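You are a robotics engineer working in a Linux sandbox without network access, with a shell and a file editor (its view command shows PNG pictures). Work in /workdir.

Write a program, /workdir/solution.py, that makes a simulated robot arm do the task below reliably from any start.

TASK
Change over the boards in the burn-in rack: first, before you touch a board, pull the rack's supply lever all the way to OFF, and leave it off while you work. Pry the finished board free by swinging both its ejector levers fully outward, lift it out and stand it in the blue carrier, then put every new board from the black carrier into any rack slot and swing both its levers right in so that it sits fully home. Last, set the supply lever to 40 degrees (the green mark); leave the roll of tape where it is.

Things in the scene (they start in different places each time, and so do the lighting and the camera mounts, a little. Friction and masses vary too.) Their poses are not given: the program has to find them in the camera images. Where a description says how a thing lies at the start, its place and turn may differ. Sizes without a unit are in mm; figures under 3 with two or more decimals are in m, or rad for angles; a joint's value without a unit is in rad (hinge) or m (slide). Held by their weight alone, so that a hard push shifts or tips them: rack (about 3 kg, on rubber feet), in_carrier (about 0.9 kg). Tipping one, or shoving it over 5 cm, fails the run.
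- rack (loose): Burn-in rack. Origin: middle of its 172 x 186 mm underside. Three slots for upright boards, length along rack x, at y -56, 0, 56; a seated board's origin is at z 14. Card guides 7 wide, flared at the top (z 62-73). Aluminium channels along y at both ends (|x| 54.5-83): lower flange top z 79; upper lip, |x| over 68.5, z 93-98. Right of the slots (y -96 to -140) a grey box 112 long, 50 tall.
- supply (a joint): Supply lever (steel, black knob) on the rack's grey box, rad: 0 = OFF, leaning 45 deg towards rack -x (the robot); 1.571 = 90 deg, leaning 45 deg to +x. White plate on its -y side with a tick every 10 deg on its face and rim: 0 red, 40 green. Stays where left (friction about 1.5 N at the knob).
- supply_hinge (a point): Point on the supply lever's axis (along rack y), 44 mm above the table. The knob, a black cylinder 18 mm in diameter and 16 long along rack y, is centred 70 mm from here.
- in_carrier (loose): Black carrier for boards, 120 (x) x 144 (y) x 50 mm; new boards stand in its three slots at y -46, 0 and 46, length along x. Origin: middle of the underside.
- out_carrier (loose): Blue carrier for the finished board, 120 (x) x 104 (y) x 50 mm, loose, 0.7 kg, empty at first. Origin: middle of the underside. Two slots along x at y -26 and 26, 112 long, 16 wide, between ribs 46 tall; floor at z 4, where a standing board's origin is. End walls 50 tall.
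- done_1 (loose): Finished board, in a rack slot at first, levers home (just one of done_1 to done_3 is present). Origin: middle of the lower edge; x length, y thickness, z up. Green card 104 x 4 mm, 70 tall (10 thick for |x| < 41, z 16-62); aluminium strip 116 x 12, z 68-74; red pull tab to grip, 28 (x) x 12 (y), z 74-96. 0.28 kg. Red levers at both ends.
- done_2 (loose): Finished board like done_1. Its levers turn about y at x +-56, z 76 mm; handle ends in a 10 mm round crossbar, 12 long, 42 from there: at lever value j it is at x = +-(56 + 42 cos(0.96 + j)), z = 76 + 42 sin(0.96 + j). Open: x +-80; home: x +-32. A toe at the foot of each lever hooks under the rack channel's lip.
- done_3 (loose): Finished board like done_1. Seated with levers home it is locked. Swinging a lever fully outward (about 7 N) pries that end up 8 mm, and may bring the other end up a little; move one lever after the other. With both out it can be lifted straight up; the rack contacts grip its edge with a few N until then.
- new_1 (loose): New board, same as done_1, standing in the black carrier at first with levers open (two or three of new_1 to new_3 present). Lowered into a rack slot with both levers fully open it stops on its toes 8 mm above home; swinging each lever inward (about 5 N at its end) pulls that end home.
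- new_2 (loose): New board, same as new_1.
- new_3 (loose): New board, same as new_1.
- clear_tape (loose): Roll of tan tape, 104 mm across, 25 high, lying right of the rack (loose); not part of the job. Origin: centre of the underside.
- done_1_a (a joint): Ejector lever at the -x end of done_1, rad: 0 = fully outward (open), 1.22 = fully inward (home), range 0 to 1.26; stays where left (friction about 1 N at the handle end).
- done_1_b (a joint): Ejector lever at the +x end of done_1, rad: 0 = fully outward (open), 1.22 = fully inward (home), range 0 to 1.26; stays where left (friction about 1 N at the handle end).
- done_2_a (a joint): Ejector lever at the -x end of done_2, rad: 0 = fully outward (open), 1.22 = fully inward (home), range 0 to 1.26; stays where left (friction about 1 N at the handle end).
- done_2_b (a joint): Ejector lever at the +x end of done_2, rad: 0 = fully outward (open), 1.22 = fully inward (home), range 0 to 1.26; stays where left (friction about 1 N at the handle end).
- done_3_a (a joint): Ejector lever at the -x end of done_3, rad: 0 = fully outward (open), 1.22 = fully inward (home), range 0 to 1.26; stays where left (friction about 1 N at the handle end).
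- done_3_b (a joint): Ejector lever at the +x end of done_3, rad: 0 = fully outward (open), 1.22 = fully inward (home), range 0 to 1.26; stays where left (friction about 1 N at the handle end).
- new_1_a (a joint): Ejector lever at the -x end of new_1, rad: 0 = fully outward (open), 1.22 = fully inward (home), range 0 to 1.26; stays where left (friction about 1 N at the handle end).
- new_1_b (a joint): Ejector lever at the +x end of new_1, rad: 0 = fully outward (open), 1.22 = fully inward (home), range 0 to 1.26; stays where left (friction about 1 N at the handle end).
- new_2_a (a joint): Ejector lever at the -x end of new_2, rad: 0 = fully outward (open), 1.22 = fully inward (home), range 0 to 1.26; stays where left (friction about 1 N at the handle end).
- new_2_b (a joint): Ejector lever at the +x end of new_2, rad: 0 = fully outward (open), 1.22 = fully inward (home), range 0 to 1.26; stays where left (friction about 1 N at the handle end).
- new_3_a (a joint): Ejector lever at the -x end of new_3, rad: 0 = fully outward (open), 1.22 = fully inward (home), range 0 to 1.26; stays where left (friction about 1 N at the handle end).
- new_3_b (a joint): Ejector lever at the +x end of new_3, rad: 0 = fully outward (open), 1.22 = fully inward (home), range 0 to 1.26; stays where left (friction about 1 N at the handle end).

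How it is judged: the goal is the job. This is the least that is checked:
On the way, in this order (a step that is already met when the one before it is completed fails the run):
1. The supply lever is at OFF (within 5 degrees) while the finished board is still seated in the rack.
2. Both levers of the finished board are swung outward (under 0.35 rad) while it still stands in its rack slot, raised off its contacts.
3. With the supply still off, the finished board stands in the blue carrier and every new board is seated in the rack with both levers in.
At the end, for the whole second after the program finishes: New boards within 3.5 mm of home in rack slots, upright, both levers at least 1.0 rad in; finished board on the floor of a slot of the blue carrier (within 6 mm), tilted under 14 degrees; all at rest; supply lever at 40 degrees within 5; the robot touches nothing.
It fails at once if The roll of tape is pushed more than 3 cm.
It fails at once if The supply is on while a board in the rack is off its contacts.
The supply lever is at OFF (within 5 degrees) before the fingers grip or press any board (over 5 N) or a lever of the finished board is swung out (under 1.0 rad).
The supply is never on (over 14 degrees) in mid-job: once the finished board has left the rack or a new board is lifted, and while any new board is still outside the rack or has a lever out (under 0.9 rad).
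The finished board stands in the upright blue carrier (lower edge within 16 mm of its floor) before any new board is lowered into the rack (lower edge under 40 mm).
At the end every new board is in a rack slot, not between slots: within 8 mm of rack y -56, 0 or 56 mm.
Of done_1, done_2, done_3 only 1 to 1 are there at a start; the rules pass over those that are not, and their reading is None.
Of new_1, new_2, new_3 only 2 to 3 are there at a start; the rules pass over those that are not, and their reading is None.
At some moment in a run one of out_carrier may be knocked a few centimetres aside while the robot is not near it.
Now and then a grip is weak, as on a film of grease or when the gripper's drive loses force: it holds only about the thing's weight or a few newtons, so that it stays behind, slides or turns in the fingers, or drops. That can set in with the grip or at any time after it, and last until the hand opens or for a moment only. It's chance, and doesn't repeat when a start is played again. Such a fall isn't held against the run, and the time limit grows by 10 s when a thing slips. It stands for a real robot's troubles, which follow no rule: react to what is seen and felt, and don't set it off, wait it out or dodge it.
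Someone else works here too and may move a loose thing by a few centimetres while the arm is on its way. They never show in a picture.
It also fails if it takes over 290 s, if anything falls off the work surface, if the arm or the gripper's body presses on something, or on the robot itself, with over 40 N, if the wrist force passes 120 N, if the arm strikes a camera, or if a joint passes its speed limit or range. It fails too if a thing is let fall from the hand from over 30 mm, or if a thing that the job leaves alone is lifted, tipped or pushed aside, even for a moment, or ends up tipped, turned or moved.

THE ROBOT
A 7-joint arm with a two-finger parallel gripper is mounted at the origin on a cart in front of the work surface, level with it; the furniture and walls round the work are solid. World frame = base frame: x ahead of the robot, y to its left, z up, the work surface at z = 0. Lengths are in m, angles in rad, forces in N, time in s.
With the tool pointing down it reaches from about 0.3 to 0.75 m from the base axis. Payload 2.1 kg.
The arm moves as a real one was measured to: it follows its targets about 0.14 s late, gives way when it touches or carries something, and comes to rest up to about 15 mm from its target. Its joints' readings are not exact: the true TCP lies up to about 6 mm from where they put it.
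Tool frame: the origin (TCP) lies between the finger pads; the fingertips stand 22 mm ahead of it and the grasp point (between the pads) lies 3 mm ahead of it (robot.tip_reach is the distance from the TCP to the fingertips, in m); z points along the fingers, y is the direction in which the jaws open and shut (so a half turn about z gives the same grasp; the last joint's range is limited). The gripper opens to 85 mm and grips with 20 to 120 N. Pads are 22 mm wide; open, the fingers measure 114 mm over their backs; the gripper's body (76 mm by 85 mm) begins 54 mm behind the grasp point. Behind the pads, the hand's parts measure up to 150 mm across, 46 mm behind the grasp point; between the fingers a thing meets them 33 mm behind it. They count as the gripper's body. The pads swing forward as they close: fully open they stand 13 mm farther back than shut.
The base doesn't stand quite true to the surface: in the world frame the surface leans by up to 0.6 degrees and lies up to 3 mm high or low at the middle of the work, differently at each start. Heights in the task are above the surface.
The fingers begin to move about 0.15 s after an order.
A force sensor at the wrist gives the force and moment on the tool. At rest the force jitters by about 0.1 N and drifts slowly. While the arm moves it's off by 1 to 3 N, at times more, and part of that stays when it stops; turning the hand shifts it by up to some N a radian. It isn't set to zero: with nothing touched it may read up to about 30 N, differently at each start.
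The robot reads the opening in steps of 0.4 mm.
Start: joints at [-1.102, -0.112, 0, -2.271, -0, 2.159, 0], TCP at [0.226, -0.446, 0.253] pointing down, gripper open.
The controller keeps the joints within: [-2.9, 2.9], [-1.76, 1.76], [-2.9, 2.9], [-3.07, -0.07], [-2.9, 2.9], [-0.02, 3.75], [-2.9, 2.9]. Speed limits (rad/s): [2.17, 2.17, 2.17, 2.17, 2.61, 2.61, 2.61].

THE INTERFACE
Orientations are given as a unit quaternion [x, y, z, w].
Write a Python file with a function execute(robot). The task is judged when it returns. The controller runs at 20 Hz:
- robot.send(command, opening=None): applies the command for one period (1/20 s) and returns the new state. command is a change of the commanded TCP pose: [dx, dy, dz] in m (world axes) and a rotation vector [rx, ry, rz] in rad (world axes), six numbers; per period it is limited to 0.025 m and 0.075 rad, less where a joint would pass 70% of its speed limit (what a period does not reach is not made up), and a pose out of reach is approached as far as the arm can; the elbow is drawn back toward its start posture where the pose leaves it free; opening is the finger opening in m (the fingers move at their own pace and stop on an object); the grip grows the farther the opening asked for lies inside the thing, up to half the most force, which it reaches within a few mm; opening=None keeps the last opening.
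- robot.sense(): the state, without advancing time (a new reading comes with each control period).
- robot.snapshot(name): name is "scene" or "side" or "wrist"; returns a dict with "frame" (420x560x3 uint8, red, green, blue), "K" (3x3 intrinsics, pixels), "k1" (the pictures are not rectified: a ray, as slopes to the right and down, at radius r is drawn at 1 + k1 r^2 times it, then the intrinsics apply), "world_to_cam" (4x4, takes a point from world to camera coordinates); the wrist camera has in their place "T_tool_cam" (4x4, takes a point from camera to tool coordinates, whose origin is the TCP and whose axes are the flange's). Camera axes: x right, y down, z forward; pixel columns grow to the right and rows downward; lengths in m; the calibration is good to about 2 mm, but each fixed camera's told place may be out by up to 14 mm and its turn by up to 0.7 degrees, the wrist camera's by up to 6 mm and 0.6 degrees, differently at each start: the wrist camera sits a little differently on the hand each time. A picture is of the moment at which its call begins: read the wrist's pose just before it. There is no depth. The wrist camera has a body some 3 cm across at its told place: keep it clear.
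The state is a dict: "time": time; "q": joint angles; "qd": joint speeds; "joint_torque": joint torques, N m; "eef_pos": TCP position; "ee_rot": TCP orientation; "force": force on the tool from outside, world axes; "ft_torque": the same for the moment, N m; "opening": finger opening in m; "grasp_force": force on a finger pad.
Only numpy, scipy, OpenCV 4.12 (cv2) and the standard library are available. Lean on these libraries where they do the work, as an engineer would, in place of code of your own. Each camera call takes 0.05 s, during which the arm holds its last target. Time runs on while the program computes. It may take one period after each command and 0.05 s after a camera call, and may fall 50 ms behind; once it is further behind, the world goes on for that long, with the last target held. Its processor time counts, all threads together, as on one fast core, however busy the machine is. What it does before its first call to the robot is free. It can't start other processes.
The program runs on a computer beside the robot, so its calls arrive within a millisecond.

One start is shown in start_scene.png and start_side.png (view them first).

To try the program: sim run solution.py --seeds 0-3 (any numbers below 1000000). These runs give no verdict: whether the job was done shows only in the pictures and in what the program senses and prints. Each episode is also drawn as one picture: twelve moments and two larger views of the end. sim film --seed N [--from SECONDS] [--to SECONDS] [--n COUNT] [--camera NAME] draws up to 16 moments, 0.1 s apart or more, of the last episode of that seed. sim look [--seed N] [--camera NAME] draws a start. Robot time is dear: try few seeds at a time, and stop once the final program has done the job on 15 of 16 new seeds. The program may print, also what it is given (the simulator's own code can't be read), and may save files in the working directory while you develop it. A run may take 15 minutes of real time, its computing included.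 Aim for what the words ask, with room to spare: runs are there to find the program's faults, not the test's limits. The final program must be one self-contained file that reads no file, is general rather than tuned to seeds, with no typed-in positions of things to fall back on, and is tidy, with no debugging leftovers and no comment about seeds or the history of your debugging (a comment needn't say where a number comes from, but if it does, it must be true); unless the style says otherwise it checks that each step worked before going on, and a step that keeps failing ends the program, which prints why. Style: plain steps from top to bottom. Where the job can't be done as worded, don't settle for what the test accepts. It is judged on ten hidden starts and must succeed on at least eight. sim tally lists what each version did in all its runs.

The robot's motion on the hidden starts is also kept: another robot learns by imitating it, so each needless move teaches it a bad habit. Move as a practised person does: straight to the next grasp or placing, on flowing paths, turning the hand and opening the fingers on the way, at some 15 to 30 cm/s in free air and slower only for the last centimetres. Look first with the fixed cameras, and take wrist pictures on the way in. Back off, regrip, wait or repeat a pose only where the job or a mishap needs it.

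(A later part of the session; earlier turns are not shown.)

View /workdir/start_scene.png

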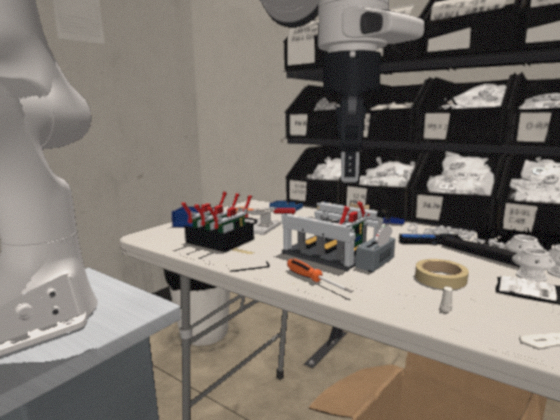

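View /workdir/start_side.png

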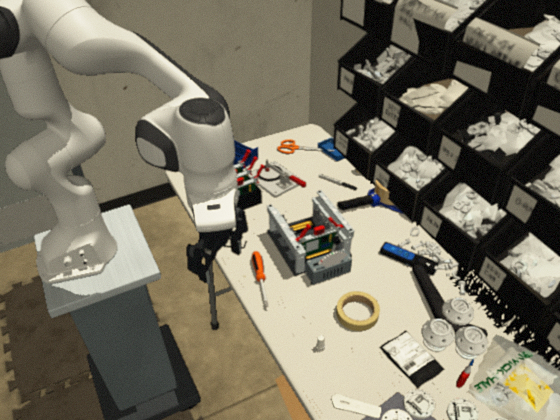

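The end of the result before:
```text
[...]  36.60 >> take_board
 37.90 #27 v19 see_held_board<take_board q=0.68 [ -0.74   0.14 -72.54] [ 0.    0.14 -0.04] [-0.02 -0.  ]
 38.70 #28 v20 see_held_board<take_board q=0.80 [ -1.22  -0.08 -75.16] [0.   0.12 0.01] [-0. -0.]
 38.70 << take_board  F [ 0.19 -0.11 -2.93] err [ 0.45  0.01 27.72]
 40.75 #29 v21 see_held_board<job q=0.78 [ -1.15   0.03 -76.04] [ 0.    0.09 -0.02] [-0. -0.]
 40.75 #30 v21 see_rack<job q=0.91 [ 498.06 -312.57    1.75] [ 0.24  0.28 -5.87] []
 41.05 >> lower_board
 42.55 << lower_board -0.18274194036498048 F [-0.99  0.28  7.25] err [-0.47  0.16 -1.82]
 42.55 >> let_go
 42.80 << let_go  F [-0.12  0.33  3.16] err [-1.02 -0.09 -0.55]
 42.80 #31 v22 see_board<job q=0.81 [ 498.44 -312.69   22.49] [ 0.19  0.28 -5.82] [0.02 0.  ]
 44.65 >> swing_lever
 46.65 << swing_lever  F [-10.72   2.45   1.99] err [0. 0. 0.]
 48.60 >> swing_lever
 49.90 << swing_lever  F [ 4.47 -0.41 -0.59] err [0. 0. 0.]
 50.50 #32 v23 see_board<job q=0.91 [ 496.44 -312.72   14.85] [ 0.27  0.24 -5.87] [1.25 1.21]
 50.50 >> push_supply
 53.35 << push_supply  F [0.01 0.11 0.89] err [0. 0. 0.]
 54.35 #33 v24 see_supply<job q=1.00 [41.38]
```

```bash
cd /workdir; python3 dev/show.py 21729 4 7 16 24 25 30; python3 dev/show.py 21729 p 0 34
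```

View /workdir/pics/b.png

View /workdir/pics/a.png

View /workdir/pics/film_33_0.png

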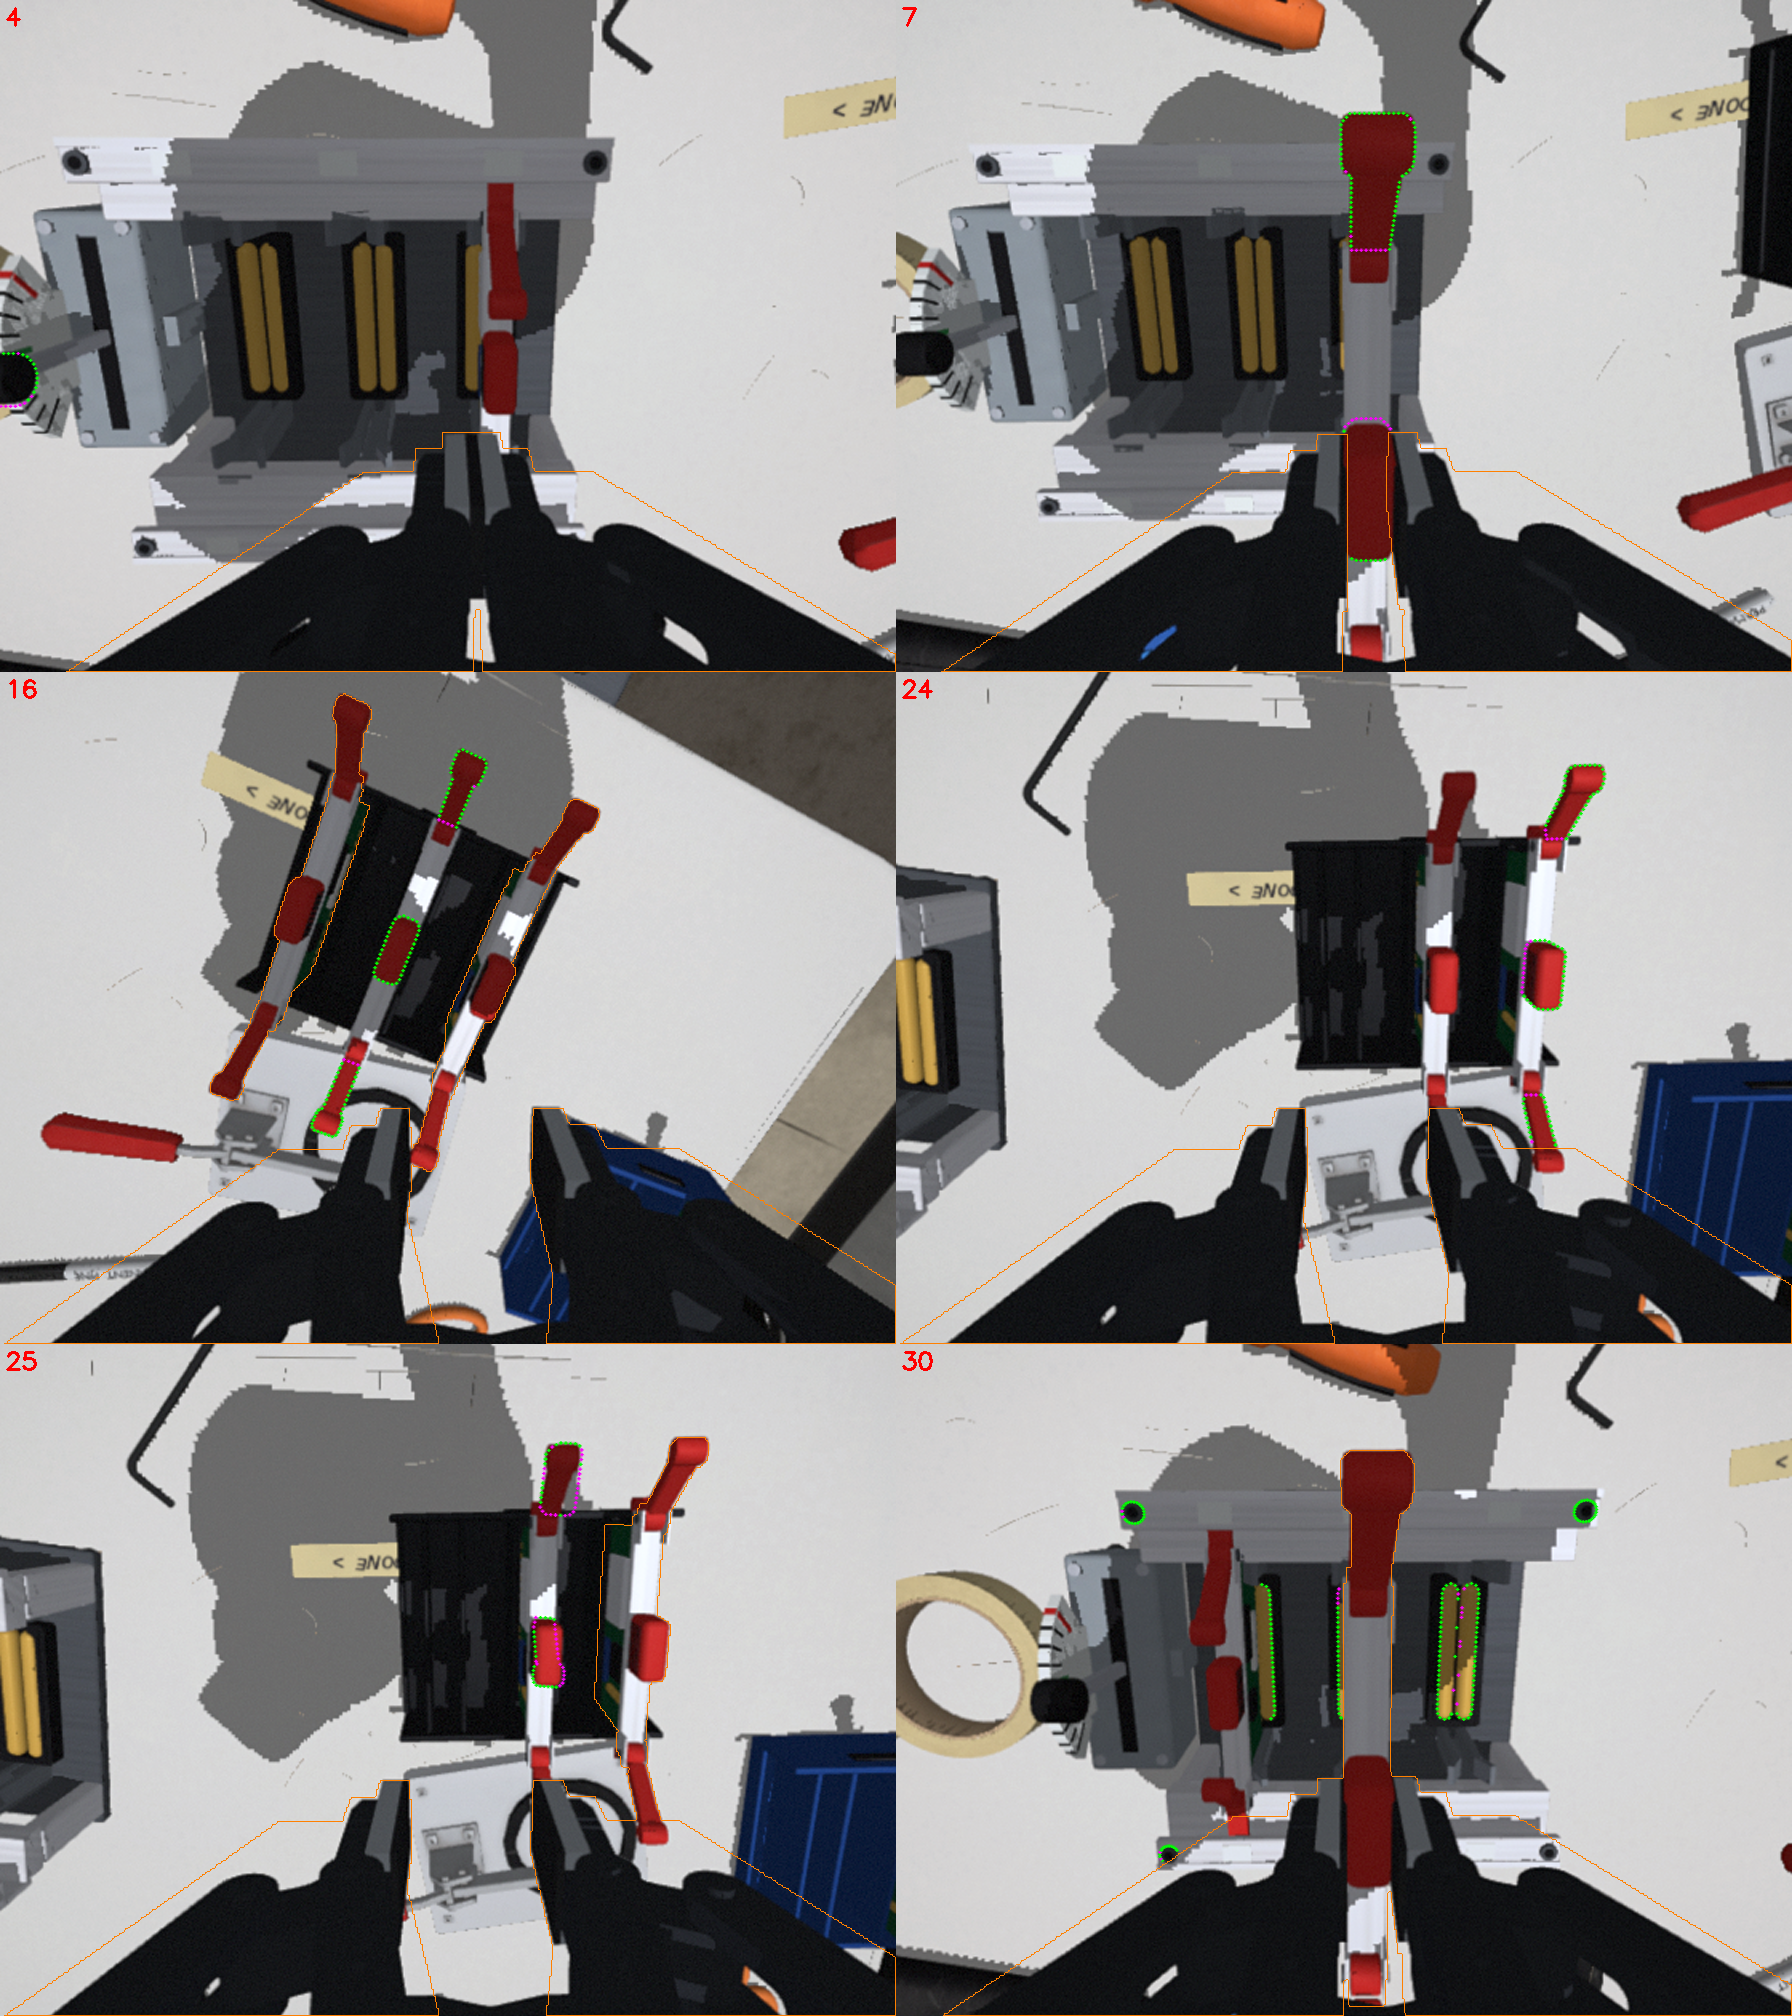

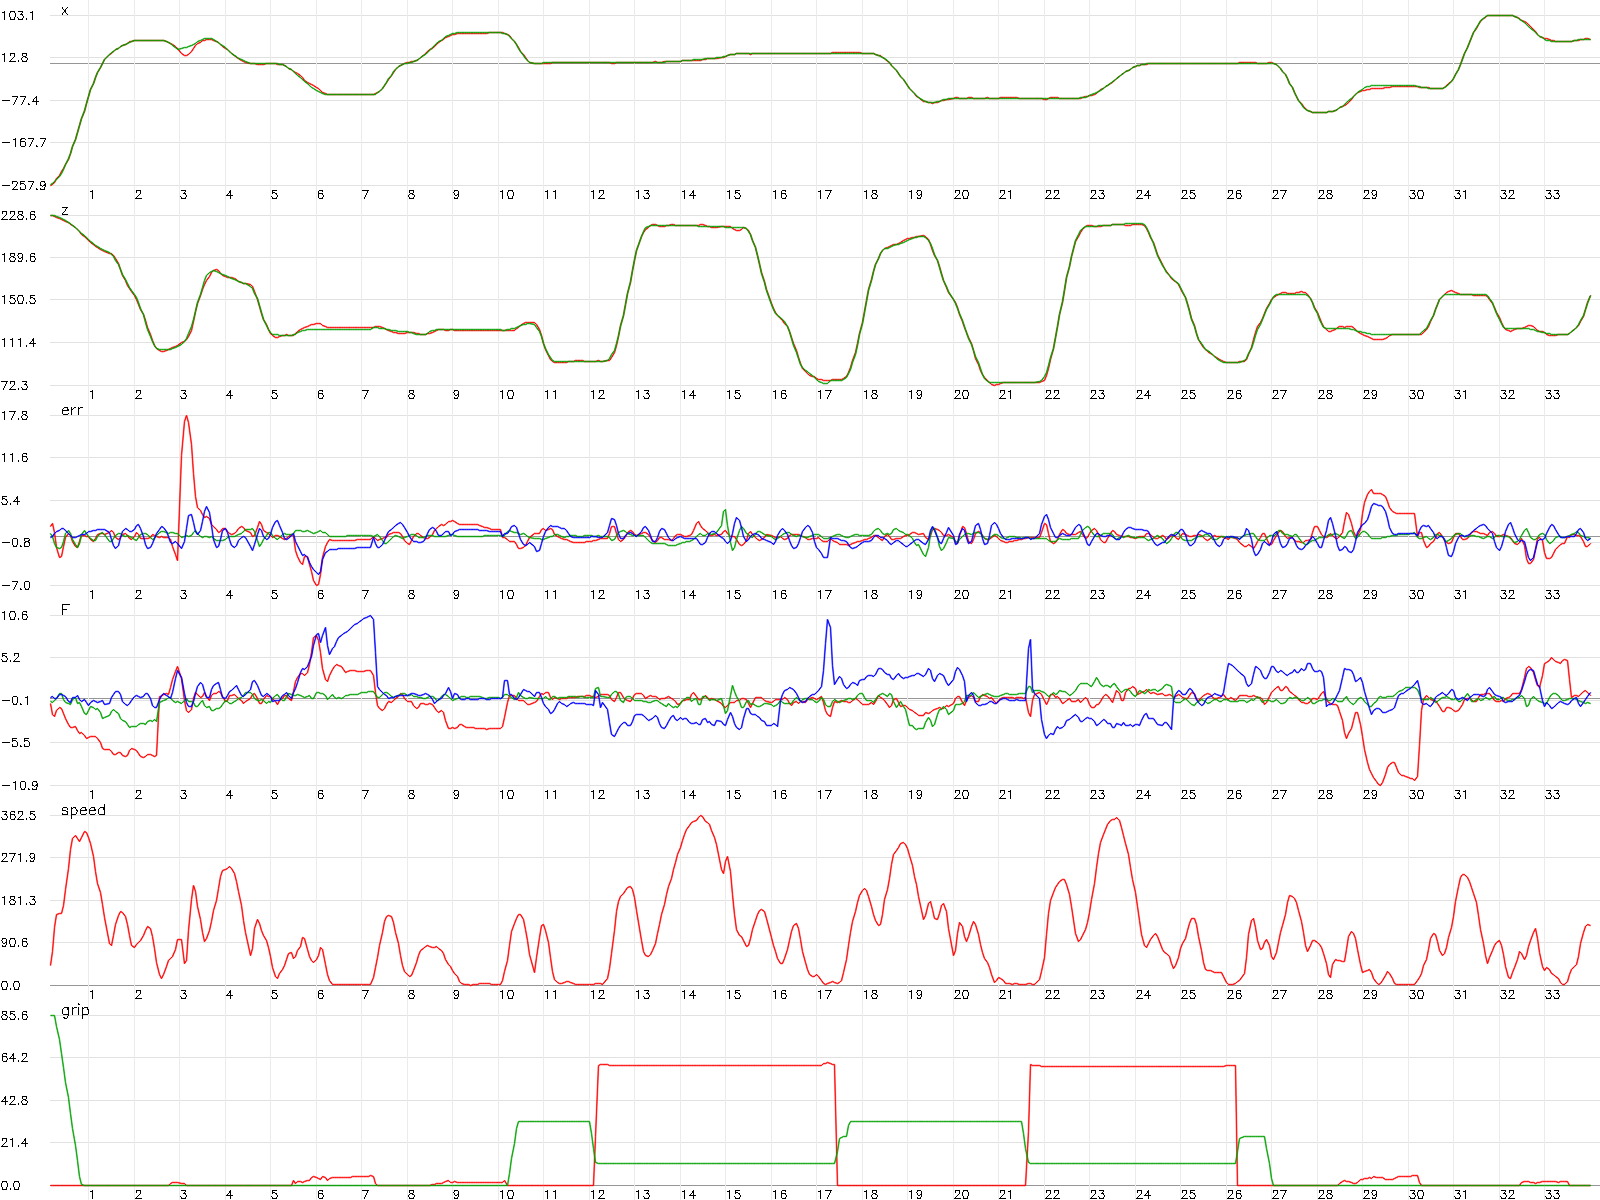

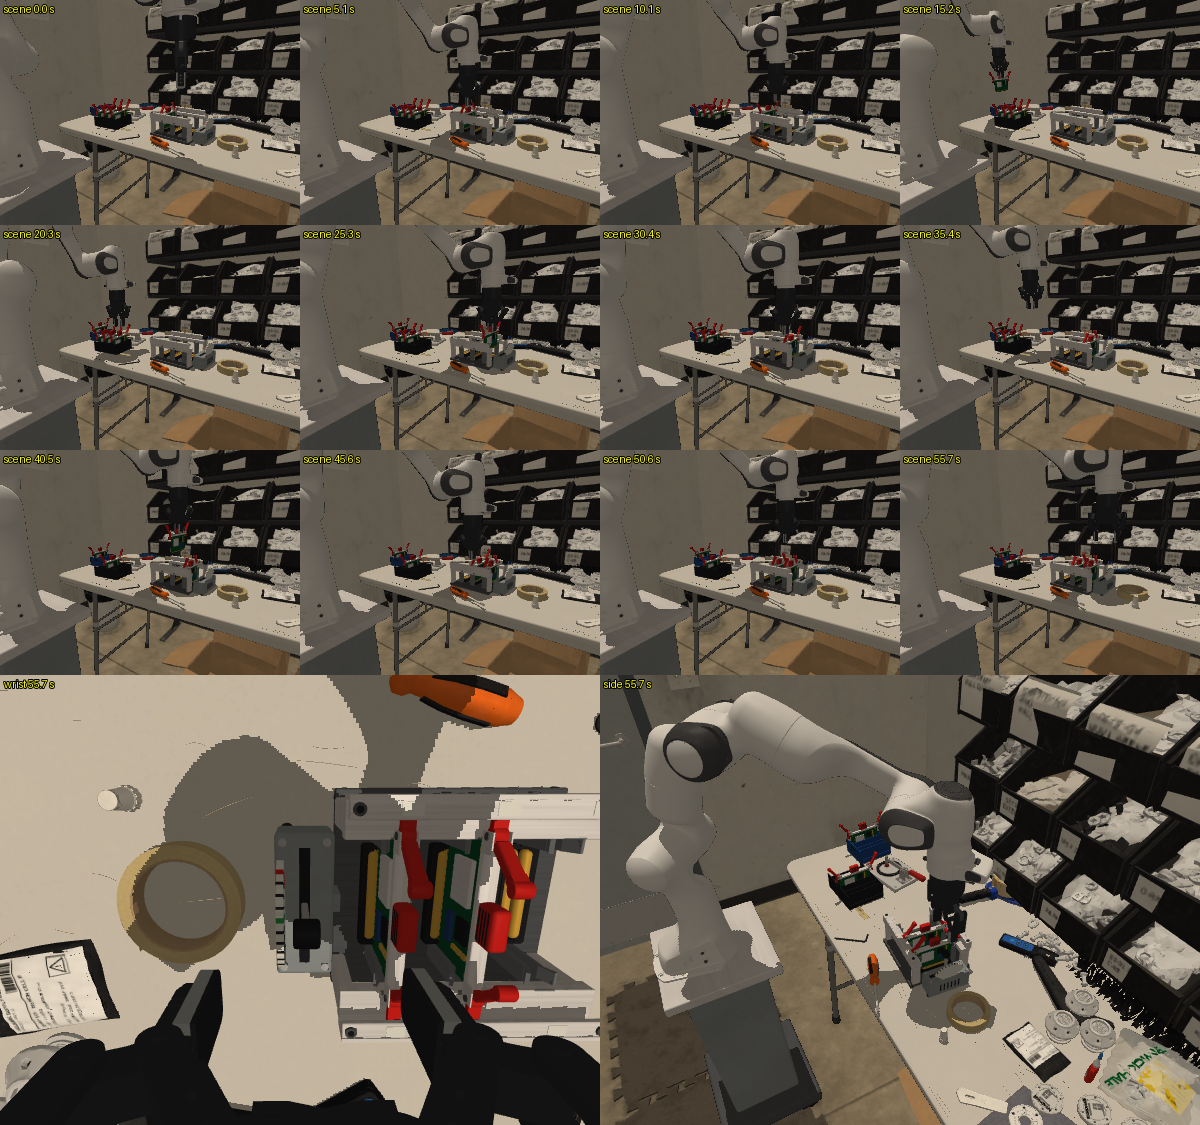

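```bash
cd /workdir; (python3 dev/show.py 21729 p 5.3 6.6 v; echo; python3 dev/show.py 21729 p 8.2 9.3 v; echo;  python3 dev/show.py 21729 p 25.2 26.1 v; echo; python3 dev/show.py 21729 p 28.3 29.6 v; echo; python3 dev/show.py 21729 p 32.3 33.4 v;echo; python3 dev/show.py 21729 p 37.7 38.7 v ) | awk 'NR%2==0 || NF==0'
cat > dev/bund2.py <<'E'
import sys,pickle;sys.path.insert(0,'/workdir')
from solution import *
from dbg import *
np.set_printoptions(precision=2,suppress=True,linewidth=170)
G=dict(tx=14,ty=6,t0=74,t1=96,tr=3,ay=4.2,a0=3,a1=3,cr=5,cl=12,cb=1.5,hr=5,hl=8.4)
def bm(st,g):
    parts=BOARD_BODY+[('red',rounded(grid((-g['tx'],g['tx']),(-g['ty'],g['ty']),(g['t0'],g['t1'])),g['tr']))]
    LV=[('red',roller(g['hr'],g['hl'],0)),('red',np.vstack([grid([6],(-g['ay'],g['ay']),(-g['a0'],g['a0'])),grid([42],(-g['ay'],g['ay']),(-g['a1'],g['a1']))])),('red',roller(g['cr'],g['cl'],g['cb'])+[.042,0,0])]
    for side,v in zip(SIDES,st[6:8]):parts+=[(c,p*[side,1,1]) for c,p in placed([.056,0,.076,0,-(.96+v),0],LV)]
    return placed(st,parts)
OBS=[]
L=pickle.load(open('data/r21729.pkl','rb'))
for k,(n,m,h,name,x,q) in enumerate(L['fits']):
    if len(x)==8 and q>.6:
        v=View(*L['views'][n][:2]);v.hidden=h
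        if 'held' in name:
            s=L['views'][n][2];T=np.eye(4);T[:3,:3]=Rotation.from_quat(s['ee_rot']).as_matrix();T[:3,3]=s['eef_pos'];v.to_camera=v.to_camera@T@matrix([0,0,.022,np.pi,0,0]);sig=[.003,.0005,.003,.002,.01,.003,.02,.02];x=x*[1,1,1,0,0,1,0,0]
        else:sig=[.003,.003,.002,.004,.004,.05,.02,.02]
        OBS.append((k,v,x,np.array(sig)))
keys=list(G)
for it in range(6):
    H=np.eye(len(keys))*1.;bb=np.zeros(len(keys));out=[]
    for k,v,x0,sig in OBS:
        x,q=v.fit(lambda x:bm(x,G),x0,sig,(6,4,3));out.append((k,x,q))
        a,b,t,p,n,c=v.outline(bm(x,G));d=v.edge_offsets('red',p,n,5);ok=np.isfinite(d)
        pix=lambda x,g:v.project(np.vstack([p for _,p in bm(x,g)]));base=pix(x,G)
        gr=np.stack([(pix(x+1e-3*sig*(np.arange(8)==j),G)-base)*1e3 for j in range(8)]+[(pix(x,{**G,j:G[j]+1e-3})-base)*1e3 for j in keys],-1)
        A=np.einsum('ni,nik->nk',n,gr[a]+t[:,None,None]*(gr[b]-gr[a]))[ok];d=d[ok];w=.5/(1+(d/(1.5 if it<3 else .7))**2)
        Hh=A.T@(A*w[:,None]);b=A.T@(w*d);Hh[:8,:8]+=np.eye(8);b[:8]+=(x0-x)/sig;S=Hh[8:,:8]@np.linalg.inv(Hh[:8,:8]);H+=Hh[8:,8:]-S@Hh[:8,8:];bb+=b[8:]-S@b[:8]
    for j,s in zip(keys,np.linalg.solve(H,bb)):G[j]+=s
    print({k:round(float(G[k]),2) for k in G})
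for k,x,q in out:print(k,x[:3]*1e3,np.degrees(x[3:6]),x[6:],round(q,2))
sheet([draw(o[1],bm(r[1],G),2)[:,300:800] for o,r in zip(OBS,out) if o[0] in(5,7,17,18,23,28,29,24)],'pics/b.png',4)
E
python3 dev/bund2.py
```

View /workdir/pics/b.png

```text
5.35 [ -6.9  55.6 118.9] [-0.2  0.4 -0.5] [0.5 0.3 0.8] 0.0 0.0
5.45 [-13.5  55.7 118.4] [0.4 0.3 0.3] [-0.2  0.6  0.1] 0.0 0.0
5.55 [-18.7  55.1 120.4] [-1.9  0.9 -0.6] [2.2 0.5 1.3] 0.8 0.0
5.65 [-25.3  55.1 123.9] [-3.8  0.9 -2.1] [3.2 0.4 3.4] 1.7 0.0
5.75 [-35.2  55.2 125.8] [-2.8  0.8 -2.6] [2.9 0.1 3.7] 1.6 0.0
5.85 [-42.5  55.2 127.6] [-4.   0.8 -3.8] [4.3 0.3 4.8] 2.4 0.0
5.95 [-47.5  55.4 128.9] [-6.4  0.6 -4.8] [7.7 0.1 6.8] 4.0 0.0
6.05 [-52.8  55.2 129.7] [-6.9  0.8 -5.5] [7.4 0.8 8.2] 3.5 0.0
6.15 [-60.5  55.3 127.3] [-3.1  0.7 -3.3] [3.9 0.7 8. ] 4.1 -0.0
6.25 [-64.8  55.6 126.2] [-0.8  0.4 -2.2] [ 2.2 -0.1  6.8] 2.3 0.0
6.35 [-65.5  55.9 125.9] [-0.6  0.1 -1.9] [3.7 0.5 6.4] 3.7 0.0
6.45 [-65.5  55.9 125.8] [-0.6  0.1 -1.8] [4.3 0.1 7.2] 3.5 0.0
6.55 [-65.5  56.  125.7] [-0.6  0.  -1.7] [4.1 0.1 8. ] 3.7 0.0

8.25 [  9.1  56.  120.1] [ 0.5 -0.  -0.8] [-1.   0.2  0.5] 0.0 0.0
8.35 [ 16.4  56.1 119.7] [-0.  -0.1 -0.6] [-0.6  0.   0.5] 0.0 0.0
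8.45 [ 24.6  55.8 120.1] [-0.2  0.2  0.5] [-0.7  0.2  0.6] 0.0 0.0
8.55 [ 32.8  55.8 121.2] [0.3 0.2 1.3] [-0.7  0.3 -0.1] 0.3 0.0
8.65 [ 40.7  56.  122.9] [1.3 0.  0.7] [-1.5 -0.2 -0.3] 0.8 0.0
8.75 [ 48.3  55.9 123.8] [1.7 0.1 0.2] [-1.5  0.3  0.1] 0.7 0.0
8.85 [ 55.   55.9 123.4] [1.8 0.1 0.7] [-2.7  0.5  0.6] 1.6 0.0
8.95 [ 59.4  55.7 123.9] [2.3 0.3 0.2] [-3.8 -0.   0.9] 1.1 0.0
9.05 [ 62.4  55.8 123.3] [2.3 0.2 0.8] [-3.7 -0.1  0.7] 1.6 0.0
9.15 [ 64.1  56.  122.9] [1.8 0.  1.1] [-3.2  0.2  0. ] 1.1 0.0
9.25 [ 64.3  56.  123. ] [1.8 0.  1. ] [-3.5  0.3 -0. ] 1.2 0.0

25.25 [  0.2 -55.7 133.9] [ 0.1 -0.5 -1.3] [ 0.9 -0.7  1.2] 59.6 10.8
25.35 [  0.  -56.1 119.8] [ 0.2 -0.  -0.1] [-0.1 -0.5 -0. ] 59.6 10.8
25.45 [ 1.000e-01 -5.620e+01  1.094e+02] [0.2 0.1 0.9] [ 0.2 -0.1 -0.9] 59.6 10.8
25.55 [  0.7 -56.5 104.7] [-0.4  0.4  0.6] [ 0.6 -0.4 -0.2] 59.6 10.8
25.65 [  0.5 -56.1 101.7] [-0.3  0.   0.4] [ 0.6 -0.4  0.3] 59.6 10.8
25.75 [  0.1 -55.7  98.8] [ 0.1 -0.4 -0.5] [ 0.1 -0.1  0.6] 59.6 10.8
25.85 [  0.2 -56.   96.2] [ 0.  -0.1 -1.4] [ 0.2 -0.3  0.5] 59.6 10.8
25.95 [  0.3 -56.1  93.5] [-0.1 -0.  -0.3] [ 0.5 -0.1  0.8] 59.7 10.8
26.05 [  0.6 -56.1  93.2] [-0.4 -0.  -0.1] [-0.1 -0.1  4.5] 60.2 10.8

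28.35 [-101.3  -56.3  122.1] [0.3 0.3 1.9] [-0.7  0.  -0.6] 0.0 0.0
28.45 [-96.9 -56.4 125.3] [-0.2  0.4 -1.3] [-0.8 -0.3  0.5] 0.0 0.0
28.55 [-91.6 -55.9 125.9] [ 0.7 -0.1 -1.8] [-2.7 -0.3  2.7] 2.0 0.0
28.65 [-86.6 -56.2 125.7] [ 3.5  0.2 -1.6] [-5.   0.3  3.8] 1.9 0.0
28.75 [-76.3 -56.9 125.9] [ 2.   0.9 -2.3] [-3.8 -0.6  3.6] 1.2 0.0
28.85 [-65.6 -55.8 123.1] [ 0.1 -0.2 -0.6] [-1.7 -0.4  2.2] 0.8 0.0
28.95 [-58.9 -56.5 119.9] [1.1 0.5 1.4] [-3.2  0.2  2.7] 2.8 0.0
29.05 [-56.7 -56.8 118.2] [5.  0.8 1.9] [-6.4 -0.4  0.9] 3.4 0.0
29.15 [-54.6 -56.1 115.9] [6.7 0.1 3.5] [-8.9 -1.  -1.2] 3.6 0.0
29.25 [-52.6 -55.7 114.2] [ 6.4 -0.3  4.9] [-9.9 -0.6 -1.5] 4.2 -0.0
29.35 [-52.2 -55.8 114.4] [ 6.3 -0.2  4.6] [-10.8   0.1  -1.2] 4.0 -0.0
29.45 [-52.1 -55.9 114.6] [ 6.2 -0.1  4.4] [-10.6   0.2  -1.7] 3.6 -0.0
29.55 [-51.1 -56.  116.4] [ 5.1 -0.   2.6] [-8.7  0.3 -1.5] 2.9 -0.0

32.35 [100.3 -55.2 123.6] [-1.  -0.8  0.4] [ 0.7 -0.  -0. ] 0.0 0.0
32.45 [ 95.1 -55.7 124.7] [-0.8 -0.3 -0.7] [0.7 0.2 0.5] 0.0 0.0
32.55 [ 88.5 -56.9 124.8] [-1.2  0.9 -0.7] [2.7 0.  2.2] 1.7 0.0
32.65 [ 82.6 -56.6 126.9] [-3.9  0.6 -3. ] [ 4.1 -0.8  3.7] 1.6 -0.0
32.75 [ 73.1 -55.6 126.1] [-3.3 -0.4 -3.1] [3.3 0.3 3.6] 1.1 0.0
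32.85 [ 61.7 -55.9 122.5] [-0.3 -0.1 -0.7] [ 1.6 -0.1  1.8] 1.4 0.0
32.95 [ 55.  -56.5 121.1] [-0.5  0.5 -0.4] [ 3.  -0.4 -0.1] 1.9 0.0
33.05 [ 52.7 -55.6 119.2] [-3.1 -0.4  0.5] [ 4.6 -0.5 -0.4] 1.8 0.0
33.15 [ 49.9 -55.2 117.5] [-3.1 -0.8  1.7] [ 5.2  0.6 -1.2] 1.7 -0.0
33.25 [ 47.8 -55.9 118. ] [-1.8 -0.1  1. ] [ 4.8  0.6 -0.8] 1.7 -0.0
33.35 [ 47.1 -56.  119. ] [-1.1  0.  -0. ] [ 4.5  0.1 -0.4] 1.5 0.0

37.75 [-87.9 382.8  74.1] [-0.5  0.1  0. ] [-1.8 -0.7  6.2] 27.8 11.5
37.85 [-88.4 382.5  74.2] [-0.1  0.3 -0.2] [ 0.1 -0.1 -1.9] 59.4 10.8
38.00 [-88.4 382.6  74.3] [-0.1  0.2  0.6] [ 0.1 -0.  -1. ] 59.3 10.8
38.10 [-90.1 382.1  76.7] [1.7 0.7 2.7] [-0.4 -0.2 -4.6] 59.0 10.8
38.20 [-88.3 382.   87.6] [-0.1  0.8  2. ] [-0.4 -0.3 -4.6] 59.1 10.8
38.30 [-87.1 382.4 105.3] [-1.3  0.4  0.2] [ 0.1 -0.1 -4. ] 59.1 10.8
38.40 [-87.8 382.6 125.9] [-0.6  0.2 -0. ] [-0.  -0.3 -3.4] 59.1 10.8
38.50 [-89.1 382.3 148.1] [0.6 0.5 0.3] [-0.6 -0.2 -3.3] 27.4 11.5
38.60 [-88.7 382.4 170.6] [ 0.3  0.4 -0.1] [-0.7 -0.3 -4.1] 64.6 10.4
38.70 [-88.7 382.7 189.7] [0.3 0.2 0.3] [ 0.2 -0.1 -2.9] 64.6 10.4
{'tx': 14.0, 'ty': 6.0, 't0': 73.68, 't1': 95.34, 'tr': 3.06, 'ay': 4.43, 'a0': 1.29, 'a1': 2.78, 'cr': 4.97, 'cl': 11.77, 'cb': 1.15, 'hr': 5.35, 'hl': 8.55}
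{'tx': 14.01, 'ty': 6.01, 't0': 73.66, 't1': 95.28, 'tr': 3.08, 'ay': 4.46, 'a0': 0.94, 'a1': 2.88, 'cr': 4.95, 'cl': 11.73, 'cb': 1.04, 'hr': 5.38, 'hl': 8.58}
{'tx': 14.02, 'ty': 6.0, 't0': 73.66, 't1': 95.27, 'tr': 3.09, 'ay': 4.46, 'a0': 0.91, 'a1': 2.99, 'cr': 4.94, 'cl': 11.71, 'cb': 1.0, 'hr': 5.38, 'hl': 8.59}
{'tx': 14.0, 'ty': 6.02, 't0': 73.61, 't1': 95.33, 'tr': 3.1, 'ay': 4.46, 'a0': 0.9, 'a1': 3.04, 'cr': 4.94, 'cl': 11.72, 'cb': 0.99, 'hr': 5.4, 'hl': 8.62}
{'tx': 13.99, 'ty': 6.02, 't0': 73.59, 't1': 95.34, 'tr': 3.09, 'ay': 4.46, 'a0': 0.91, 'a1': 3.06, 'cr': 4.93, 'cl': 11.72, 'cb': 0.98, 'hr': 5.4, 'hl': 8.62}
{'tx': 13.98, 'ty': 6.02, 't0': 73.58, 't1': 95.34, 'tr': 3.09, 'ay': 4.46, 'a0': 0.95, 'a1': 3.09, 'cr': 4.93, 'cl': 11.72, 'cb': 0.98, 'hr': 5.4, 'hl': 8.62}
5 [ 506.69 -257.34   22.84] [-0.11  0.32 -6.07] [-0.01  0.  ] 0.96
6 [  0.01   0.06 -73.05] [-0.    0.18 -0.01] [-0.01  0.  ] 0.96
7 [  0.18   0.06 -73.1 ] [-0.    0.09 -0.01] [-0.01  0.  ] 0.96
8 [  0.27   0.06 -73.31] [ 0.01  0.05 -0.01] [-0.01  0.  ] 0.96
11 [  0.26   0.03 -73.33] [0.01 0.03 0.  ] [-0.01  0.  ] 0.96
14 [454.52 -16.3    4.04] [-0.15  0.34  2.85] [-0.   -0.01] 0.84
15 [448.99  76.87   4.05] [-0.05  0.29  3.04] [-0.01 -0.01] 0.85
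16 [452.35  30.32   4.21] [-0.09  0.32  2.92] [-0.01  0.  ] 0.99
17 [454.48 -15.     4.93] [-0.11  0.31  2.94] [ 0.   -0.01] 0.99
18 [ -0.77   0.05 -71.9 ] [ 0.    0.14 -0.02] [ 0.01 -0.  ] 0.97
19 [ -0.84   0.02 -71.94] [-0.    0.2  -0.03] [ 0.01 -0.  ] 0.98
20 [ -0.68   0.08 -72.09] [-0.    0.12 -0.03] [ 0.01 -0.  ] 0.98
22 [ 492.42 -368.38   22.42] [ 0.12  0.34 -5.91] [0.02 0.  ] 0.97
23 [ 490.34 -367.89   14.06] [ 0.24  0.27 -5.87] [1.25 1.21] 0.93
24 [448.68  78.11   3.87] [0.26 0.28 2.87] [-0.01  0.01] 0.86
26 [449.1   77.24   5.13] [0.22 0.25 2.93] [-0.01 -0.  ] 0.95
27 [ -1.28  -0.01 -71.31] [-0.01  0.15 -0.05] [-0.  0.] 0.97
28 [ -1.66  -0.08 -77.29] [-0.02  0.24 -0.07] [-0.  0.] 0.95
29 [ -1.6   -0.02 -77.39] [-0.03  0.22 -0.09] [0. 0.] 0.95
31 [ 498.74 -312.72   22.63] [ 0.18  0.31 -5.79] [0.01 0.  ] 0.96
32 [ 496.47 -312.62   14.43] [ 0.31  0.23 -5.86] [1.25 1.21] 0.93
```

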